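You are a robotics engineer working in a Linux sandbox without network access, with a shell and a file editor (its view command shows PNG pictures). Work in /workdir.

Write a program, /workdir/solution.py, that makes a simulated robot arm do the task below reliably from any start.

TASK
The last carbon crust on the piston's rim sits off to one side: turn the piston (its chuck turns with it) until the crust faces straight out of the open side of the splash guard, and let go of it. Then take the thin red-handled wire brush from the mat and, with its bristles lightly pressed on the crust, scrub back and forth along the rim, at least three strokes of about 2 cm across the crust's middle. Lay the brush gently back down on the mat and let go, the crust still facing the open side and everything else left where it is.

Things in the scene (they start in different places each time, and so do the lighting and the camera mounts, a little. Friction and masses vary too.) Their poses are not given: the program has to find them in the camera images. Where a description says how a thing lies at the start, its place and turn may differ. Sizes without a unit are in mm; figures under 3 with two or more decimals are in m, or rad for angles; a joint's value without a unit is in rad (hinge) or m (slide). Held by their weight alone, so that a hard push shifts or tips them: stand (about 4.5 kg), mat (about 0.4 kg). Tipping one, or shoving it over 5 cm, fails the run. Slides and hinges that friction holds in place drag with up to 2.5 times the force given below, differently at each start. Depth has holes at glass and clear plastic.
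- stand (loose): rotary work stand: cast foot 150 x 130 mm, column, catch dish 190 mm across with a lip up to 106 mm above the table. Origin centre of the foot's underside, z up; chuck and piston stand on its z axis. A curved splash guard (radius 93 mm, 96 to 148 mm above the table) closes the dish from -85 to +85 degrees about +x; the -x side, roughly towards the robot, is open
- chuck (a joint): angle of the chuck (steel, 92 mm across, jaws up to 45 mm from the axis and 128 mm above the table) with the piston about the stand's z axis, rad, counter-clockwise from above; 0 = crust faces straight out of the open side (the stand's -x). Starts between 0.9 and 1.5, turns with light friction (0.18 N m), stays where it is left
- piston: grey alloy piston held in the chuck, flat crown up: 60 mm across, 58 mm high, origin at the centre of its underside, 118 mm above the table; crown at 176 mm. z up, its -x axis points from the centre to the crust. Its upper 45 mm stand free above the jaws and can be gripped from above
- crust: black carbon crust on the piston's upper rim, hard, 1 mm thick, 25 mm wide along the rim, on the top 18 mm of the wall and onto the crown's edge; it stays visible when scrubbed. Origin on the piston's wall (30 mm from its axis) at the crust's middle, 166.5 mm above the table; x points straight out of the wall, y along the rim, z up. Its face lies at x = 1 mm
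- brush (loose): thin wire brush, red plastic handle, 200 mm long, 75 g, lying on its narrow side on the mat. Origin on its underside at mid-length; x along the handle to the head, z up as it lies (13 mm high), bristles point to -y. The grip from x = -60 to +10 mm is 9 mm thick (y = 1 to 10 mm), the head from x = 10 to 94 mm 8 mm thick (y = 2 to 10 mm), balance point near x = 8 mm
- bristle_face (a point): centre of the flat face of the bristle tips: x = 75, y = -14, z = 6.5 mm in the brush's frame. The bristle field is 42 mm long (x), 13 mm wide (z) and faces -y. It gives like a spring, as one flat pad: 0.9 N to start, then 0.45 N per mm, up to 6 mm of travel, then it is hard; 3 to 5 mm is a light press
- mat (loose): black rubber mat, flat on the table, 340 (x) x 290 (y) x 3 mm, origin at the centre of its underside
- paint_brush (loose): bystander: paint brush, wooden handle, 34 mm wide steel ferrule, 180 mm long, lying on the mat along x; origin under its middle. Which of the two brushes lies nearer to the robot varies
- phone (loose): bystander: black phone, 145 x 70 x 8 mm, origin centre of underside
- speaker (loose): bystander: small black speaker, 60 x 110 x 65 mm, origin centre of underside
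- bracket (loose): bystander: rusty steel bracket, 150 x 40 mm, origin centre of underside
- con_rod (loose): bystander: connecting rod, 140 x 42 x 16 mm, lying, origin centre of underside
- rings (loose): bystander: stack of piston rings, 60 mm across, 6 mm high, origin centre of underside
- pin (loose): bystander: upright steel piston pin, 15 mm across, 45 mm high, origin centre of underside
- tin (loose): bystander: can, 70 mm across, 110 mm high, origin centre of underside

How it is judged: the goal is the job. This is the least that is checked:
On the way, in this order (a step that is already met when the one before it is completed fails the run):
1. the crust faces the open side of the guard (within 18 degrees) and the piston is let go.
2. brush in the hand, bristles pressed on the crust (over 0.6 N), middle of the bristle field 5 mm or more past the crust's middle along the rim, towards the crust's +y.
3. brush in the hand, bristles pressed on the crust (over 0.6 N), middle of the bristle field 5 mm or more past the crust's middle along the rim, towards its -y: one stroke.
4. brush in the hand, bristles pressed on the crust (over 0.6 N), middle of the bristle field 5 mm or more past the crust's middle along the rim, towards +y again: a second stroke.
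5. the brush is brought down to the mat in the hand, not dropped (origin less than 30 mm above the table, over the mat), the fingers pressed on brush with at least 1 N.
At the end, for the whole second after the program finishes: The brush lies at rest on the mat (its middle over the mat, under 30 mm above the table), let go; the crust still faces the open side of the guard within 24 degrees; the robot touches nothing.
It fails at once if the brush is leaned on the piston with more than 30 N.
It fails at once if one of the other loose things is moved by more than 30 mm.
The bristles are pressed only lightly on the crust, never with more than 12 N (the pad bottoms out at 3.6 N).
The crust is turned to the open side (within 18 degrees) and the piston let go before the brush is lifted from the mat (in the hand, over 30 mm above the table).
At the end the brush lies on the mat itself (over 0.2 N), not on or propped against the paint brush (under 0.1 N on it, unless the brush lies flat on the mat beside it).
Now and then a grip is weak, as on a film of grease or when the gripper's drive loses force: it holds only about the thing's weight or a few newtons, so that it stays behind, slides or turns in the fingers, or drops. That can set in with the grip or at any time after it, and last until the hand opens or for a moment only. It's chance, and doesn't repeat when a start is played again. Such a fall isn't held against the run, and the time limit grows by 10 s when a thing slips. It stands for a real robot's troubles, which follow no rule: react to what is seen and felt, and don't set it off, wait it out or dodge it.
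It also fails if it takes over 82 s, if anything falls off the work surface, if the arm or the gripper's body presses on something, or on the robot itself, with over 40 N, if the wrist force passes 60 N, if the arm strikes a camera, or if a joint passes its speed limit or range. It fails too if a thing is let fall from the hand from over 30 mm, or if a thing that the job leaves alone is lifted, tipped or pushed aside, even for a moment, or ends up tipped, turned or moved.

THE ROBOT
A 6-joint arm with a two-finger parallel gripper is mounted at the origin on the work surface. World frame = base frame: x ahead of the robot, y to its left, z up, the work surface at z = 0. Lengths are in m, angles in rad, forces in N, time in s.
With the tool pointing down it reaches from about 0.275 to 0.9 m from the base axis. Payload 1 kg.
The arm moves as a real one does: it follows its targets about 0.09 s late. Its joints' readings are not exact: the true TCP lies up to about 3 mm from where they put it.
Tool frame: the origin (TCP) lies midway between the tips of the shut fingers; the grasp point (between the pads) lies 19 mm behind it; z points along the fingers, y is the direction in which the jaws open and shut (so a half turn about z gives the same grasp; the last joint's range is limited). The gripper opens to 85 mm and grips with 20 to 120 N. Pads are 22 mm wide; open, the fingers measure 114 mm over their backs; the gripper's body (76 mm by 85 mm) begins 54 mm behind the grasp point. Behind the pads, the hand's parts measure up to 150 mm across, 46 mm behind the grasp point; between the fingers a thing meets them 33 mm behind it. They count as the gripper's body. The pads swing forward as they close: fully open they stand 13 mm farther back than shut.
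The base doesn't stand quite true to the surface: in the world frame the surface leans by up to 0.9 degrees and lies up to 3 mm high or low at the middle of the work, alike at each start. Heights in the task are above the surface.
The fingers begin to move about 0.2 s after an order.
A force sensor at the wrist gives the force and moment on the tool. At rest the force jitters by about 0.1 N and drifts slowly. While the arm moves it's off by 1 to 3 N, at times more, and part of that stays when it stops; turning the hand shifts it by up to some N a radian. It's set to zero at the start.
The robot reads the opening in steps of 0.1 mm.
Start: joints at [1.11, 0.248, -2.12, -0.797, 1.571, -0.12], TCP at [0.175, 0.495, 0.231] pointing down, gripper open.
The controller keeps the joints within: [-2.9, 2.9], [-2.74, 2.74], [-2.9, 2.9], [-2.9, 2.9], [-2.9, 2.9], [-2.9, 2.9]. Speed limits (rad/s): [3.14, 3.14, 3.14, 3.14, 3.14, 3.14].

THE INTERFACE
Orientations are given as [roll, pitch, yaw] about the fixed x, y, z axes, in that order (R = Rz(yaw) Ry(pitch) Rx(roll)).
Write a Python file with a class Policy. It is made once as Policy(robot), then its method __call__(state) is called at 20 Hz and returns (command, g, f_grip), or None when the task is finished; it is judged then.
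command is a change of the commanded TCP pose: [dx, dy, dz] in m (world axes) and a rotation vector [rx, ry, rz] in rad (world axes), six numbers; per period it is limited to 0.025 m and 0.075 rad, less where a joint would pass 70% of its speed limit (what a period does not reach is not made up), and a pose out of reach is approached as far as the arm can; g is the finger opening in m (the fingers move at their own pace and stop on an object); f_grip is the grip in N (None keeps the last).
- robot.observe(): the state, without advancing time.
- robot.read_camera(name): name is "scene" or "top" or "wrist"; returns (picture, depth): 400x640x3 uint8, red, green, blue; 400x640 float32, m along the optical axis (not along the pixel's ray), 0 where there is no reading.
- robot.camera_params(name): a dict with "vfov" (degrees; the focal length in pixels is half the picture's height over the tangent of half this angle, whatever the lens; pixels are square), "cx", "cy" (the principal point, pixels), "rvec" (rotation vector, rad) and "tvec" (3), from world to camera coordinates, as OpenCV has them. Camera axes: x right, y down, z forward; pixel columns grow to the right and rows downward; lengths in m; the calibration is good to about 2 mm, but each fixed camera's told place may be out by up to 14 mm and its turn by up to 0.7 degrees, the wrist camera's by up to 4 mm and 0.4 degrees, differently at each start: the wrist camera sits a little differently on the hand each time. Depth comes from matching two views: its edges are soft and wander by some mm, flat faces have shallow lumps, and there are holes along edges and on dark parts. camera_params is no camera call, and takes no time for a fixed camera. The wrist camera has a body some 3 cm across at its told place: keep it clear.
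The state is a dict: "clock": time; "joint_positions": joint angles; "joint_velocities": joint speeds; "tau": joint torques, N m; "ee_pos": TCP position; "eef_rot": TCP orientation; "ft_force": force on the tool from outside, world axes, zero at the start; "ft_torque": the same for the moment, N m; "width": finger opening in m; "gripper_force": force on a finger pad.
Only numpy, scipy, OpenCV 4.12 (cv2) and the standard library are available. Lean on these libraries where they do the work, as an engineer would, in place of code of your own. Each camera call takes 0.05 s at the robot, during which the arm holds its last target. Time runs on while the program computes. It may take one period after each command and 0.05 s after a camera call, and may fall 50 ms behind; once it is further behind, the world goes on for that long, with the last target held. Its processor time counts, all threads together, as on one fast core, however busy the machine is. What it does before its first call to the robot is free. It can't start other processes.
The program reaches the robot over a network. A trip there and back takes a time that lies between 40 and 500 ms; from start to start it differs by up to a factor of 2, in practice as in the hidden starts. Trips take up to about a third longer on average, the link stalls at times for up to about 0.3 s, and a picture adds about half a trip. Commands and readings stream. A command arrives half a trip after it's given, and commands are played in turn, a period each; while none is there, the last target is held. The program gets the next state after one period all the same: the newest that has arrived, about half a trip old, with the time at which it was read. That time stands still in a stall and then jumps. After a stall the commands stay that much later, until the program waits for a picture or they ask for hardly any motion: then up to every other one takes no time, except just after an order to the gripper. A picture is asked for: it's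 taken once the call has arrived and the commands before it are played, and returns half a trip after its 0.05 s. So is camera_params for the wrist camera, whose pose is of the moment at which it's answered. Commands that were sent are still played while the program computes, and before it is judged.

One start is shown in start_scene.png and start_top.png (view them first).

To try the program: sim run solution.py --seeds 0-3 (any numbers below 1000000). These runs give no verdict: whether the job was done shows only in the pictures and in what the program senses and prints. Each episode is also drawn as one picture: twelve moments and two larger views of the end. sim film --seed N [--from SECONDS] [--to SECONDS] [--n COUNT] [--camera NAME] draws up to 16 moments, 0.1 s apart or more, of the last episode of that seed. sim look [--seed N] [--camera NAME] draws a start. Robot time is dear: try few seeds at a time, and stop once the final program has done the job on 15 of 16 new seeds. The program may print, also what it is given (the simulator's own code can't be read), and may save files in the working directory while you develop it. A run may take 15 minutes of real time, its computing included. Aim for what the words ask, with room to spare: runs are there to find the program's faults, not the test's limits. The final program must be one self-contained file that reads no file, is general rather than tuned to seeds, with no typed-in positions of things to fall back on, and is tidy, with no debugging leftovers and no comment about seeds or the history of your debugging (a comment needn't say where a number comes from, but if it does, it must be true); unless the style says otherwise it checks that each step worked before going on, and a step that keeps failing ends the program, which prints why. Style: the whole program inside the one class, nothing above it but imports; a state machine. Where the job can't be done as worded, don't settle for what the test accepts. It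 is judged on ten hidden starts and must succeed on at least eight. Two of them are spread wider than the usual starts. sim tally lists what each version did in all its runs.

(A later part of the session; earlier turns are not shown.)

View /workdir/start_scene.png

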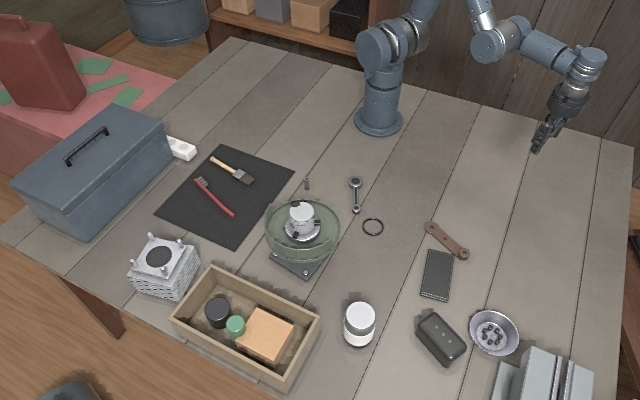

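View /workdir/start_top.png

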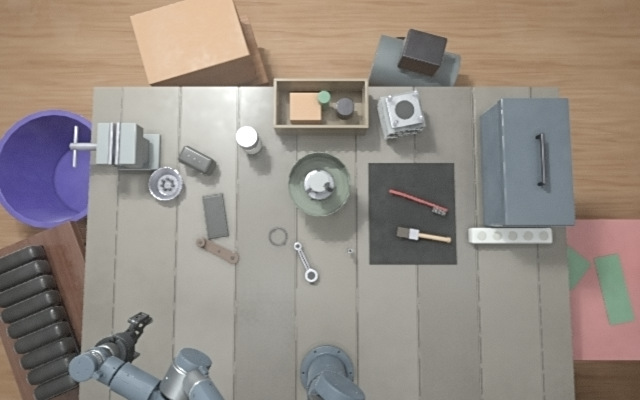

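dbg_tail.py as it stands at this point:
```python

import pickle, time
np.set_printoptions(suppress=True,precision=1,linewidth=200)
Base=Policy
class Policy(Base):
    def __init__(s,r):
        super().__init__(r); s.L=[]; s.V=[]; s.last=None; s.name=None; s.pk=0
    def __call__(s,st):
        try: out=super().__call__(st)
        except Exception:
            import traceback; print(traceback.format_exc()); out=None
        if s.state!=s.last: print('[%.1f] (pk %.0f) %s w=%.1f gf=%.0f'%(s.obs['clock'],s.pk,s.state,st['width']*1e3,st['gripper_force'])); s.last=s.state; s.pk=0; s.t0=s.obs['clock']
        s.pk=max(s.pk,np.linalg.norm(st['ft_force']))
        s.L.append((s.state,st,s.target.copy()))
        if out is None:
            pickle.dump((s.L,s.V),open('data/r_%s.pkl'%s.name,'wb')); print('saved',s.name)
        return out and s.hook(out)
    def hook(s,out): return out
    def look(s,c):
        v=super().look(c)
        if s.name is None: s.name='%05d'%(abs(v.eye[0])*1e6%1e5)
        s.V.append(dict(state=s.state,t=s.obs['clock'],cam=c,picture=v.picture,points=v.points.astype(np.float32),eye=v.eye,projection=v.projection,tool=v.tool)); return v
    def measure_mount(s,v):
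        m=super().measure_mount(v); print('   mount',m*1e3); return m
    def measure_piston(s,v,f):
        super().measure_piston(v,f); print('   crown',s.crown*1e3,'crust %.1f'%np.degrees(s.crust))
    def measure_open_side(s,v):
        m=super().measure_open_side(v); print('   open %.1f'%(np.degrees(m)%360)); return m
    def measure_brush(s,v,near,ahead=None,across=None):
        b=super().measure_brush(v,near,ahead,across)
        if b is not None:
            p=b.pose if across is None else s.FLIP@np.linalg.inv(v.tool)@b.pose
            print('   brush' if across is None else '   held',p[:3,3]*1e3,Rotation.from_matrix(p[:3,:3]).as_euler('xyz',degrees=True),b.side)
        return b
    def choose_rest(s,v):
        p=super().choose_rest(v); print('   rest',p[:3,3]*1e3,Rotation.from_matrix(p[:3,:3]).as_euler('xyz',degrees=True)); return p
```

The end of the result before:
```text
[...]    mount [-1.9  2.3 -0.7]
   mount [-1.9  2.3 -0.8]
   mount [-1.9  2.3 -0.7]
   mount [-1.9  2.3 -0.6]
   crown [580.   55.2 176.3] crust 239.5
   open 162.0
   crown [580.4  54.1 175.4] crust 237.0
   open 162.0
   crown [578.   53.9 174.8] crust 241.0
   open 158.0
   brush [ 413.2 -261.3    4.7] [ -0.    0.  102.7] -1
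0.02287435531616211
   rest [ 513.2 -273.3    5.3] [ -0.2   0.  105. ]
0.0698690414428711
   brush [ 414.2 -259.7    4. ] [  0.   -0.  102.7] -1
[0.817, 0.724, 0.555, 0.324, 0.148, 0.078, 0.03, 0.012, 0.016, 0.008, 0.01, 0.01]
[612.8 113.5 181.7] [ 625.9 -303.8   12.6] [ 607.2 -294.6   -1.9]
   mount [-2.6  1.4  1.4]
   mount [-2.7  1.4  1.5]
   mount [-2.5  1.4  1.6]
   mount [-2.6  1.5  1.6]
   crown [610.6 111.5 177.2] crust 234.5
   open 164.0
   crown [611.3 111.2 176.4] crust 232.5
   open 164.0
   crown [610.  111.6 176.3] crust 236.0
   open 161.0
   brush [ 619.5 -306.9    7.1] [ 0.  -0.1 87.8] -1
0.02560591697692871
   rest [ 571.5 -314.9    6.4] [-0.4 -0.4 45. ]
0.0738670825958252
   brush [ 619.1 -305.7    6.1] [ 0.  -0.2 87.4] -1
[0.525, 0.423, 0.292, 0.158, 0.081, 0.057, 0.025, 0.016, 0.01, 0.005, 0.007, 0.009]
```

```bash
cd /workdir; sim run dbg.py --seeds 0-1
```

```text
seed 0: ran (44.71 s, 0.44 s of it while the program computed)
  peaks (forces smoothed over 0.04 s; joint_speed as a share of its limit): {'wrist_N': 14.54, 'joint_speed': 0.44}
  printed:
    [0.1] (pk 0) inspect_stand w=85.4 gf=0
       mount [-1.7  2.3 -0.8]
       crown [579.6  54.6 175.4] crust 239.0
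       open 162.0
    [3.2] (pk 4) turn_piston w=85.0 gf=0
       crown [580.3  54.3 175.5] crust 163.0
    [10.7] (pk 27) inspect_brush w=85.0 gf=0
       brush [ 413.8 -259.     3.6] [  0.   -0.5 103. ] -1
       rest [ 417.8 -283.     3.8] [-0.4 -0.4 75. ]
    [12.8] (pk 5) grasp_brush w=85.0 gf=0
       brush [ 414.4 -260.7    4.1] [ -0.    0.  102.5] -1
    [19.7] (pk 5) lift_brush w=6.8 gf=59
       held [-11.    0.3   3.9] [-0.   0.2 -1. ] -1
    [20.7] (pk 5) approach_crust w=6.8 gf=59
       held [-11.4  -0.    4. ] [-0.   0.3 -0.9] -1
       crown [578.1  55.4 174.6] crust 165.0
       held [-10.9   0.2   4. ] [-0.   0.3 -1.1] -1
       crown [578.   55.1 174.5] crust 164.5
    [25.0] (pk 3) scrub w=6.8 gf=59
       held [-11.1   0.1   3.9] [-0.   0.2 -0.8] -1
       crown [578.   55.2 174.5] crust 164.5
    Scrubbed 5 strokes, pressing with [2.2 2.3 1.9 2.3 2.  1.9 1.6] N
    [35.9] (pk 4) lay_down w=6.8 gf=59
       held [-11.4   0.2   3.9] [-0.   0.2 -1. ] -1
    [41.8] (pk 15) check_brush w=26.0 gf=0
       brush [ 418.2 -284.1    4.3] [-0.  -0.2 75.4] -1
    [43.1] (pk 2) finish w=26.0 gf=0
    Done: the brush lies on the mat, the crust faces the open side within 2.5 degrees
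    [43.3] (pk 0) done w=26.0 gf=0
    saved 32598
seed 1: ran (45.8 s, 0.43 s of it while the program computed)
  peaks (forces smoothed over 0.04 s; joint_speed as a share of its limit): {'wrist_N': 14.48, 'joint_speed': 0.43}
  printed:
    [0.1] (pk 0) inspect_stand w=85.4 gf=0
       mount [-1.4 -1.7 -0.5]
       crown [500.9 137.5 175.6] crust 260.0
       open 199.0
    [3.1] (pk 3) turn_piston w=85.0 gf=0
       crown [502.3 137.2 175.5] crust 198.0
    [10.7] (pk 23) inspect_brush w=85.0 gf=0
       brush [ 461.4 -274.     5.3] [ 0.  -0.3 74.1] -1
       rest [ 505.4 -286.     5.7] [ -0.4  -0.4 105. ]
    [13.1] (pk 3) grasp_brush w=85.0 gf=0
       brush [ 462.3 -271.9    4.8] [ 0.  -0.1 73.6] -1
    [19.5] (pk 2) lift_brush w=7.0 gf=60
       held [-1.8  0.   3.7] [0.  0.  0.1] -1
    [20.6] (pk 2) approach_crust w=7.0 gf=60
       held [-2.3 -0.3  3.6] [-0.  -0.1  0.5] -1
       crown [499.3 136.8 174.6] crust 199.5
       held [-2.  -0.3  3.7] [-0.  -0.   0.5] -1
       crown [498.9 136.6 174.3] crust 199.5
    [25.5] (pk 3) scrub w=7.0 gf=60
       held [-2.1 -0.2  3.7] [-0.  -0.   0.5] -1
       crown [499.  136.7 174.4] crust 199.5
    Scrubbed 5 strokes, pressing with [1.9 1.9 1.9 1.7 2.1 1.7 2.2] N
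    [36.1] (pk 2) lay_down w=7.0 gf=60
       held [-2.5 -0.2  3.7] [-0.  -0.   0.3] -1
    [42.7] (pk 13) check_brush w=26.0 gf=0
       brush [ 505.7 -285.8    5.5] [ -0.    0.2 104.5] -1
    [44.2] (pk 3) finish w=26.0 gf=0
    Done: the brush lies on the mat, the crust faces the open side within 0.5 degrees
    [44.4] (pk 1) done w=26.0 gf=0
    saved 22299
seed 0 drawn, picture: /workdir/pics/film_6_0.png
seed 1 drawn, picture: /workdir/pics/film_6_1.png
2 run
```

View /workdir/pics/film_6_0.png

```bash
cd /workdir; cat > show.py <<'E'
import sys,pickle,cv2,numpy as np
np.set_printoptions(suppress=True,precision=1,linewidth=200,floatmode='fixed')
L,V=pickle.load(open('data/r_%s.pkl'%sys.argv[1],'rb'))
for a in sys.argv[2:]:
    if a[0]=='v':
        t0,t1=map(float,a[1:].split('-'))
        im=[cv2.putText(v['picture'][...,::-1].copy(),'%d %.1f %s'%(i,v['t'],v['state']),(5,20),0,.6,(0,255,255),2) for i,v in enumerate(V) if t0<=v['t']<=t1][:12]
        im+=[im[0]*0]*(-len(im)%3); cv2.imwrite('m.png',np.vstack([np.hstack(im[i:i+3]) for i in range(0,len(im),3)])); continue
    t0,t1,k=map(float,a.split('-'))
    for s,st,t in [l for l in L if t0<=l[1]['clock']<=t1][::int(k)]:
        print('%.2f'%st['clock'],t[:3]*1e3,'%.2f'%t[5],(st['ee_pos']-t[:3])*1e3,st['ft_force'],'%.1f %.0f'%(st['width']*1e3,st['gripper_force']))
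    print()
E
python3 show.py 32598 v1-50 5.5-10-3 25-36-4 39.3-41.8-1
```

View /workdir/m.png

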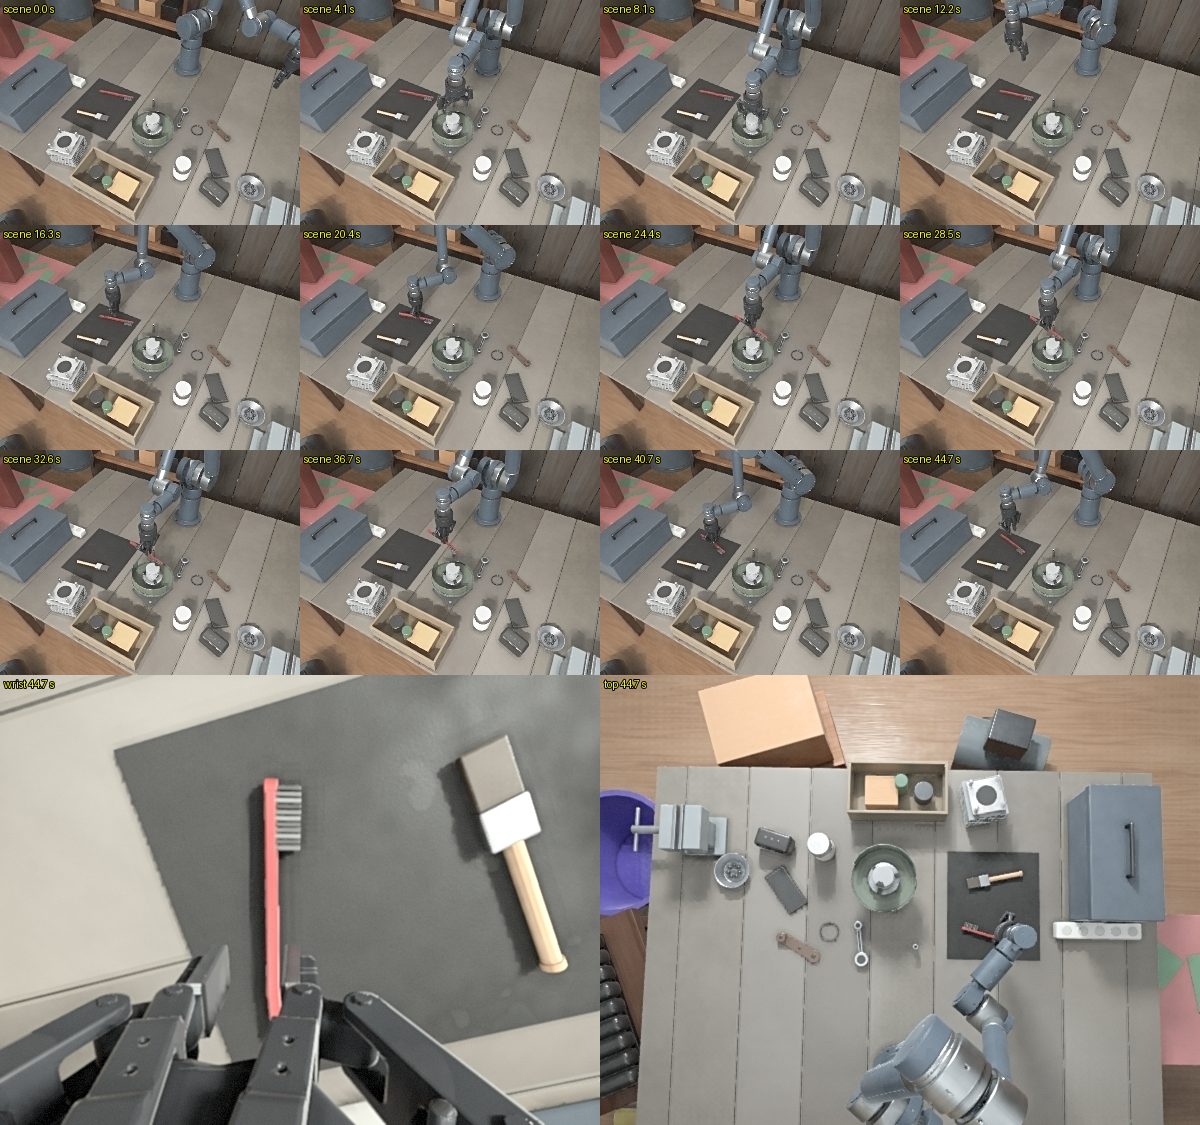

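```text
5.51 [579.6  54.6 170.6] 1.03 [ 0.3  0.0 16.3] [ 0.2 -0.5  0.1] 85.0 0
5.66 [579.6  54.6 159.0] 1.03 [ 0.5  0.0 16.5] [0.8 0.1 0.1] 85.0 0
5.81 [579.6  54.6 149.0] 1.03 [ 0.6  0.0 15.0] [0.7 0.2 0.1] 85.0 0
5.96 [579.6  54.6 147.4] 1.03 [ 0.4 -0.0  5.3] [ 0.7  0.1 -0.2] 85.0 0
6.18 [579.6  54.6 147.4] 1.03 [0.8 0.0 1.3] [0.4 0.1 0.4] 85.0 0
6.41 [579.6  54.6 147.4] 1.03 [0.7 0.0 1.0] [ 0.5  0.1 -0.2] 85.0 0
6.56 [579.6  54.6 147.4] 1.03 [0.7 0.0 1.1] [ 0.2 -0.3 -0.1] 79.4 0
6.71 [579.6  54.6 147.4] 1.03 [0.6 0.7 1.4] [-15.8  -0.1  22.1] 58.9 40
6.86 [579.6  54.6 147.4] 1.03 [0.5 0.7 1.5] [-8.0  0.9  9.6] 58.6 48
7.01 [579.6  54.6 147.4] 0.98 [0.5 0.6 1.5] [-7.8  0.6 10.0] 58.6 48
7.16 [579.6  54.6 147.4] 0.86 [0.5 0.7 1.5] [-7.4  1.1 10.6] 58.6 48
7.31 [579.6  54.6 147.4] 0.71 [0.5 0.6 1.5] [-6.5 -0.0  9.6] 58.6 48
7.46 [579.6  54.6 147.4] 0.56 [0.6 0.6 1.5] [-6.0 -0.1  9.4] 58.6 48
7.61 [579.6  54.6 147.4] 0.41 [0.6 0.6 1.5] [-5.2 -1.6  8.6] 58.6 48
7.76 [579.6  54.6 147.4] 0.26 [0.6 0.6 1.5] [-4.7 -2.4  9.0] 58.6 48
7.91 [579.6  54.6 147.4] 0.11 [0.7 0.5 1.5] [-4.3 -3.1  8.7] 58.6 48
8.06 [579.6  54.6 147.4] -0.04 [0.7 0.5 1.5] [-3.9 -4.8  7.4] 58.6 48
8.21 [579.6  54.6 147.4] -0.19 [0.7 0.5 1.5] [-5.0 -5.8  7.9] 58.6 48
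8.36 [579.6  54.6 147.4] -0.29 [0.8 0.5 1.6] [-4.5 -8.1  6.8] 58.6 48
8.51 [579.6  54.6 147.4] -0.31 [0.8 0.5 1.6] [-4.5 -6.5  6.1] 58.6 48
8.73 [579.6  54.6 147.4] -0.31 [0.8 0.5 1.6] [-4.3 -7.5  6.2] 58.6 48
8.88 [579.6  54.6 147.4] -0.31 [0.8 0.5 1.6] [-4.6 -7.5  5.9] 58.6 48
9.11 [579.6  54.6 147.4] -0.31 [0.8 0.5 1.6] [-4.7 -7.6  6.1] 58.6 48
9.26 [579.6  54.6 147.4] -0.31 [0.0 0.3 0.6] [ 0.9 -1.0 -0.3] 71.5 0
9.41 [579.6  54.6 147.4] -0.31 [0.2 0.0 0.5] [ 1.7 -2.3 -0.3] 84.9 0
9.56 [579.6  54.6 147.4] -0.31 [ 0.1 -0.1  0.5] [ 1.6 -2.6 -0.6] 85.0 0
9.71 [579.6  54.6 148.6] -0.31 [ 0.2 -0.1 -0.6] [ 1.6 -2.8 -0.7] 85.0 0
9.86 [579.6  54.6 176.4] -0.31 [  0.3  -0.0 -28.3] [ 1.3 -2.7 -0.3] 85.0 0

25.07 [502.4   9.8 161.1] 1.32 [-1.7  0.5  0.1] [-0.4  0.4 -0.9] 6.8 59
25.27 [507.3   8.3 161.1] 1.32 [-6.1  1.6 -0.5] [-0.9 -0.2 -1.5] 6.8 59
25.53 [508.0   8.1 161.1] 1.32 [-0.0  0.0  0.1] [-0.3  0.1 -0.5] 6.8 59
25.73 [508.0   8.1 161.1] 1.32 [0.0 0.0 0.0] [-0.5  0.1 -0.3] 6.8 59
25.93 [508.8   7.8 161.1] 1.32 [-0.8  0.2  0.1] [-0.2 -0.1 -0.5] 6.8 59
26.13 [511.1   7.2 161.1] 1.32 [-2.2  0.7  0.2] [-0.4  0.0 -1.0] 6.8 59
26.33 [513.4   6.6 161.1] 1.32 [-2.2  0.6  0.1] [-0.2 -0.0 -1.0] 6.8 59
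26.53 [515.4   6.0 161.1] 1.32 [-2.1  0.5 -0.0] [-1.1  0.2 -0.7] 6.8 59
26.81 [515.4   6.0 161.1] 1.32 [-0.3  0.0 -0.2] [-2.0  0.2 -0.9] 6.8 60
26.92 [515.4   6.0 161.1] 1.32 [-0.2 -0.0 -0.2] [-2.0  0.3 -1.0] 6.8 60
27.21 [516.2   5.8 161.1] 1.32 [-0.9  0.2 -0.1] [-2.3  0.4 -1.2] 6.8 60
27.57 [516.2   5.8 161.1] 1.32 [ 0.0 -0.1  0.0] [-2.2  0.6 -1.1] 6.8 60
27.77 [516.2   5.8 161.1] 1.32 [ 0.1 -0.1  0.1] [-2.1  0.9 -1.3] 6.8 60
27.97 [514.1  -1.6 161.1] 1.32 [2.2 7.3 0.1] [-2.5  1.1 -1.5] 6.8 60
28.24 [513.2  -4.8 161.1] 1.32 [ 0.3  0.5 -1.5] [-2.6  0.5 -1.6] 6.8 60
28.42 [513.2  -4.8 161.1] 1.32 [-0.2 -0.4 -0.9] [-2.3  1.1 -0.9] 6.8 60
28.42 [514.5  -0.1 161.1] 1.32 [-1.5 -5.1 -0.9] [-2.3  1.1 -0.9] 6.8 60
28.84 [517.1   9.3 161.1] 1.32 [ -3.9 -14.6  -0.0] [-1.8  1.1 -1.5] 6.8 60
29.04 [519.1  16.4 161.1] 1.32 [ -5.0 -16.0   0.6] [-2.3  0.3 -1.5] 6.8 60
29.47 [519.1  16.4 161.1] 1.32 [ 0.3 -0.1  0.6] [-2.4  0.5 -0.5] 6.8 60
29.67 [518.9  15.8 161.1] 1.32 [0.5 0.5 0.4] [-2.4  0.5 -0.8] 6.8 60
29.87 [516.5   7.0 161.1] 1.32 [2.9 9.4 0.3] [-2.4  0.7 -0.5] 6.8 60
30.07 [513.9  -2.4 161.1] 1.32 [ 2.9 11.2 -1.5] [-1.8  1.0 -1.1] 6.8 60
30.47 [513.2  -4.8 161.1] 1.32 [ 0.1  0.4 -0.2] [-1.6  1.2 -1.2] 6.8 60
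30.67 [513.2  -4.8 161.1] 1.32 [ 0.0  0.0 -0.0] [-1.8  1.1 -1.0] 6.8 60
30.87 [515.2   2.3 161.1] 1.32 [-1.9 -7.1  0.0] [-1.8  1.2 -0.8] 6.8 60
31.07 [517.8  11.7 161.1] 1.32 [ -3.7 -11.7   0.5] [-2.6  0.2 -1.2] 6.8 60
31.27 [519.1  16.4 161.1] 1.32 [-1.0 -6.0  1.4] [-2.3  0.7 -1.6] 6.8 60
31.54 [519.1  16.4 161.1] 1.32 [ 0.3 -0.3  0.5] [-2.4  0.4 -0.3] 6.8 60
31.74 [518.4  14.1 161.1] 1.32 [0.9 2.2 0.3] [-2.4  0.5 -0.4] 6.8 60
31.82 [515.8   4.6 161.1] 1.32 [ 3.5 11.6  0.3] [-2.2  0.4 -0.2] 6.8 60
32.14 [513.4  -4.2 161.1] 1.32 [ 5.8 18.5  0.1] [-2.3  2.0  0.0] 6.8 60
32.59 [513.2  -4.8 161.1] 1.32 [-0.1  0.0 -0.3] [-2.1  0.6 -0.9] 6.8 60
32.79 [513.2  -4.8 161.1] 1.32 [-0.0 -0.1 -0.1] [-2.3  0.7 -0.8] 6.8 60
32.99 [515.2   2.3 161.1] 1.32 [-2.0 -7.3 -0.0] [-2.0  0.8 -1.1] 6.8 60
33.19 [517.8  11.7 161.1] 1.32 [ -3.7 -11.5   0.5] [-1.6  0.4 -0.9] 6.8 60
33.39 [519.1  16.4 161.1] 1.32 [-1.0 -5.9  1.4] [-3.1  0.8 -0.4] 6.8 60
33.67 [519.1  16.4 161.1] 1.32 [ 0.3 -0.2  0.5] [-2.3  0.2 -0.5] 6.8 60
33.87 [518.2  13.2 161.1] 1.32 [1.1 3.0 0.3] [-2.6  0.5 -0.5] 6.8 60
34.07 [516.2   5.8 161.1] 1.32 [3.2 9.7 0.2] [-2.2  1.9 -1.1] 6.8 60
34.34 [516.2   5.8 161.1] 1.32 [-0.3  0.7 -1.4] [-1.4  1.1 -1.1] 6.8 60
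34.54 [514.2   6.4 161.1] 1.32 [ 1.9 -0.3 -0.5] [-2.0  1.2 -0.8] 6.8 60
34.74 [508.9   7.8 161.1] 1.32 [ 5.5 -1.7  0.2] [-1.1  0.9 -0.5] 6.8 60
34.94 [503.6   9.3 161.1] 1.32 [ 6.2 -2.9  0.8] [-0.0  0.2 -1.3] 6.8 59
35.14 [500.3  10.2 161.1] 1.32 [ 3.8 -2.4  0.4] [ 0.3 -0.2 -1.0] 6.8 59
35.42 [500.3  10.2 161.1] 1.32 [ 0.3 -0.5  0.3] [-0.3  0.0 -0.9] 6.8 59
35.62 [500.3  10.2 161.1] 1.32 [ 0.2 -0.3  0.3] [-0.3 -0.0 -0.9] 6.8 59

39.30 [ 420.8 -272.1   43.5] 1.33 [ 0.2 -0.4 23.3] [-0.4  0.2 -0.8] 6.8 59
39.35 [ 420.8 -272.1   37.9] 1.33 [ 0.1 -0.4 23.2] [-0.7  0.6 -0.6] 6.8 59
39.40 [ 420.8 -272.1   32.2] 1.33 [-0.1 -0.2 23.0] [-0.2 -0.5 -0.3] 6.8 59
39.45 [ 420.8 -272.1   26.6] 1.33 [-0.5  0.1 22.8] [-1.1 -0.1 -0.1] 6.8 59
39.50 [ 420.8 -272.0   20.9] 1.33 [-0.9  0.5 22.5] [-0.9  0.3 -0.8] 6.8 59
39.55 [ 420.8 -272.0   15.5] 1.33 [-1.5  1.0 22.0] [-0.4  0.4 -1.5] 6.8 59
39.60 [ 420.8 -272.0   10.7] 1.33 [-1.6  1.1 21.0] [-0.4  0.6 -0.6] 6.8 59
39.65 [ 420.8 -272.0    7.2] 1.33 [-1.5  1.0 19.0] [ 0.0  0.6 -0.7] 6.8 59
39.70 [ 420.8 -272.0    5.1] 1.33 [-1.4  1.0 15.5] [ 0.8  0.2 -0.7] 6.8 59
39.75 [ 420.8 -272.0    4.2] 1.33 [-1.5  1.1 10.9] [-0.3 -0.4 -1.1] 6.8 59
39.80 [ 420.8 -272.0    4.0] 1.33 [-1.7  1.2  6.2] [-1.1 -0.0 -1.9] 6.8 59
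39.85 [ 420.8 -272.0    4.0] 1.33 [-1.8  1.3  2.5] [-0.4  0.1 -1.5] 6.8 59
39.98 [ 420.8 -272.0    4.0] 1.33 [-0.7  0.5 -0.4] [-0.3  0.2 -1.3] 6.8 59
40.02 [ 420.8 -272.0    4.0] 1.33 [-0.3  0.2 -0.1] [-0.3  0.4 -1.2] 6.8 59
40.08 [ 420.8 -272.0    4.0] 1.33 [0.0 0.0 0.2] [-0.6  0.2 -0.8] 6.8 59
40.12 [ 420.8 -272.0    3.8] 1.33 [-0.0  0.0  0.3] [-0.5  0.3 -1.2] 6.8 59
40.17 [ 420.8 -272.0    3.4] 1.33 [0.0 0.0 0.7] [-0.2  0.4 -0.7] 6.8 59
40.23 [ 420.8 -272.0    3.0] 1.33 [ 0.1 -0.0  1.1] [-0.4  0.3 -1.0] 6.8 59
40.27 [ 420.8 -272.0    2.6] 1.33 [0.0 0.1 1.5] [-0.3  0.3 -0.9] 6.8 59
40.33 [ 420.8 -272.0    2.2] 1.33 [ 0.2 -0.1  1.9] [-0.3  0.3 -1.1] 6.8 59
40.38 [ 420.8 -272.0    1.8] 1.33 [ 0.5 -0.3  2.3] [-0.2  0.1 -0.7] 6.8 59
40.42 [ 420.8 -272.0    1.4] 1.33 [ 0.4 -0.3  2.2] [-0.4  0.4 -0.7] 6.8 59
40.48 [ 420.8 -272.0    1.0] 1.33 [ 0.3 -0.2  2.0] [-0.3  0.3 -0.8] 6.8 59
40.52 [ 420.8 -272.0    0.6] 1.33 [ 0.2 -0.1  1.9] [-0.3  0.4 -0.7] 6.8 59
40.58 [ 420.8 -272.0    0.2] 1.33 [ 0.2 -0.1  1.9] [ 0.1  0.5 -0.5] 6.8 59
40.62 [ 420.8 -272.0   -0.2] 1.33 [ 0.2 -0.1  1.9] [-0.1  0.6 -1.0] 6.8 59
40.67 [ 420.8 -272.0   -0.6] 1.33 [ 0.2 -0.1  1.8] [-0.3  0.2 -0.9] 6.8 59
40.73 [ 420.8 -272.0   -1.0] 1.33 [ 0.2 -0.1  1.8] [-0.3  0.5 -0.4] 6.8 59
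40.77 [ 420.8 -272.0   -1.4] 1.33 [ 0.2 -0.1  1.8] [-0.3  0.8  0.1] 6.8 59
40.83 [ 421.0 -272.1   -0.3] 1.33 [ 0.2 -0.0  0.6] [-1.7  2.1  2.9] 6.8 59
40.88 [ 421.1 -272.1    0.8] 1.33 [ 0.0 -0.0 -0.5] [-4.5  4.0  8.9] 6.8 60
40.92 [ 421.1 -272.1    0.8] 1.33 [ 0.0 -0.0 -0.5] [-6.3  5.5 12.4] 6.8 61
41.05 [ 421.1 -272.1    0.8] 1.33 [ 0.0 -0.0 -0.6] [-5.9  5.2 11.4] 6.8 60
41.10 [ 421.1 -272.1    0.8] 1.33 [ 0.0 -0.0 -0.5] [-5.7  4.9 10.1] 6.8 60
41.15 [ 421.1 -272.1    0.8] 1.33 [ 0.0 -0.0 -0.5] [-5.7  5.1 10.3] 6.8 60
41.20 [ 421.1 -272.1    0.8] 1.33 [ 0.0 -0.0 -0.5] [-5.5  5.2  9.9] 6.8 60
41.25 [ 421.1 -272.1    0.8] 1.33 [ 0.0 -0.0 -0.5] [-5.6  5.1  9.8] 6.8 60
41.38 [ 421.1 -272.1    0.8] 1.33 [ 0.0 -0.0 -0.5] [-5.5  5.0 10.0] 6.8 60
41.43 [ 421.1 -272.1    0.8] 1.33 [ 0.0 -0.0 -0.6] [-5.5  5.0  9.9] 6.8 60
41.48 [ 421.1 -272.1    0.8] 1.33 [ 0.0 -0.0 -0.6] [-2.2  2.6  2.7] 7.4 43
41.53 [ 421.1 -272.1    0.8] 1.33 [ 0.3 -0.4 -1.0] [ 0.2 -0.2 -0.2] 14.0 0
41.58 [ 421.1 -272.1    0.8] 1.33 [ 0.2 -0.3 -0.7] [-0.7  0.5  0.4] 21.3 0
41.63 [ 421.1 -272.1    0.8] 1.33 [ 0.6 -0.4 -0.7] [ 0.3  0.4 -0.1] 25.9 0
41.68 [ 421.1 -272.1    0.8] 1.33 [-0.0 -0.3 -0.8] [-1.2  0.6 -0.2] 26.0 0
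41.73 [ 421.1 -272.1    0.8] 1.33 [ 0.3 -0.2 -0.6] [-0.2  0.4  0.0] 26.0 0
41.78 [ 421.1 -272.1    0.8] 1.33 [ 0.2 -0.3 -0.4] [-0.5  0.4  0.1] 26.0 0
```

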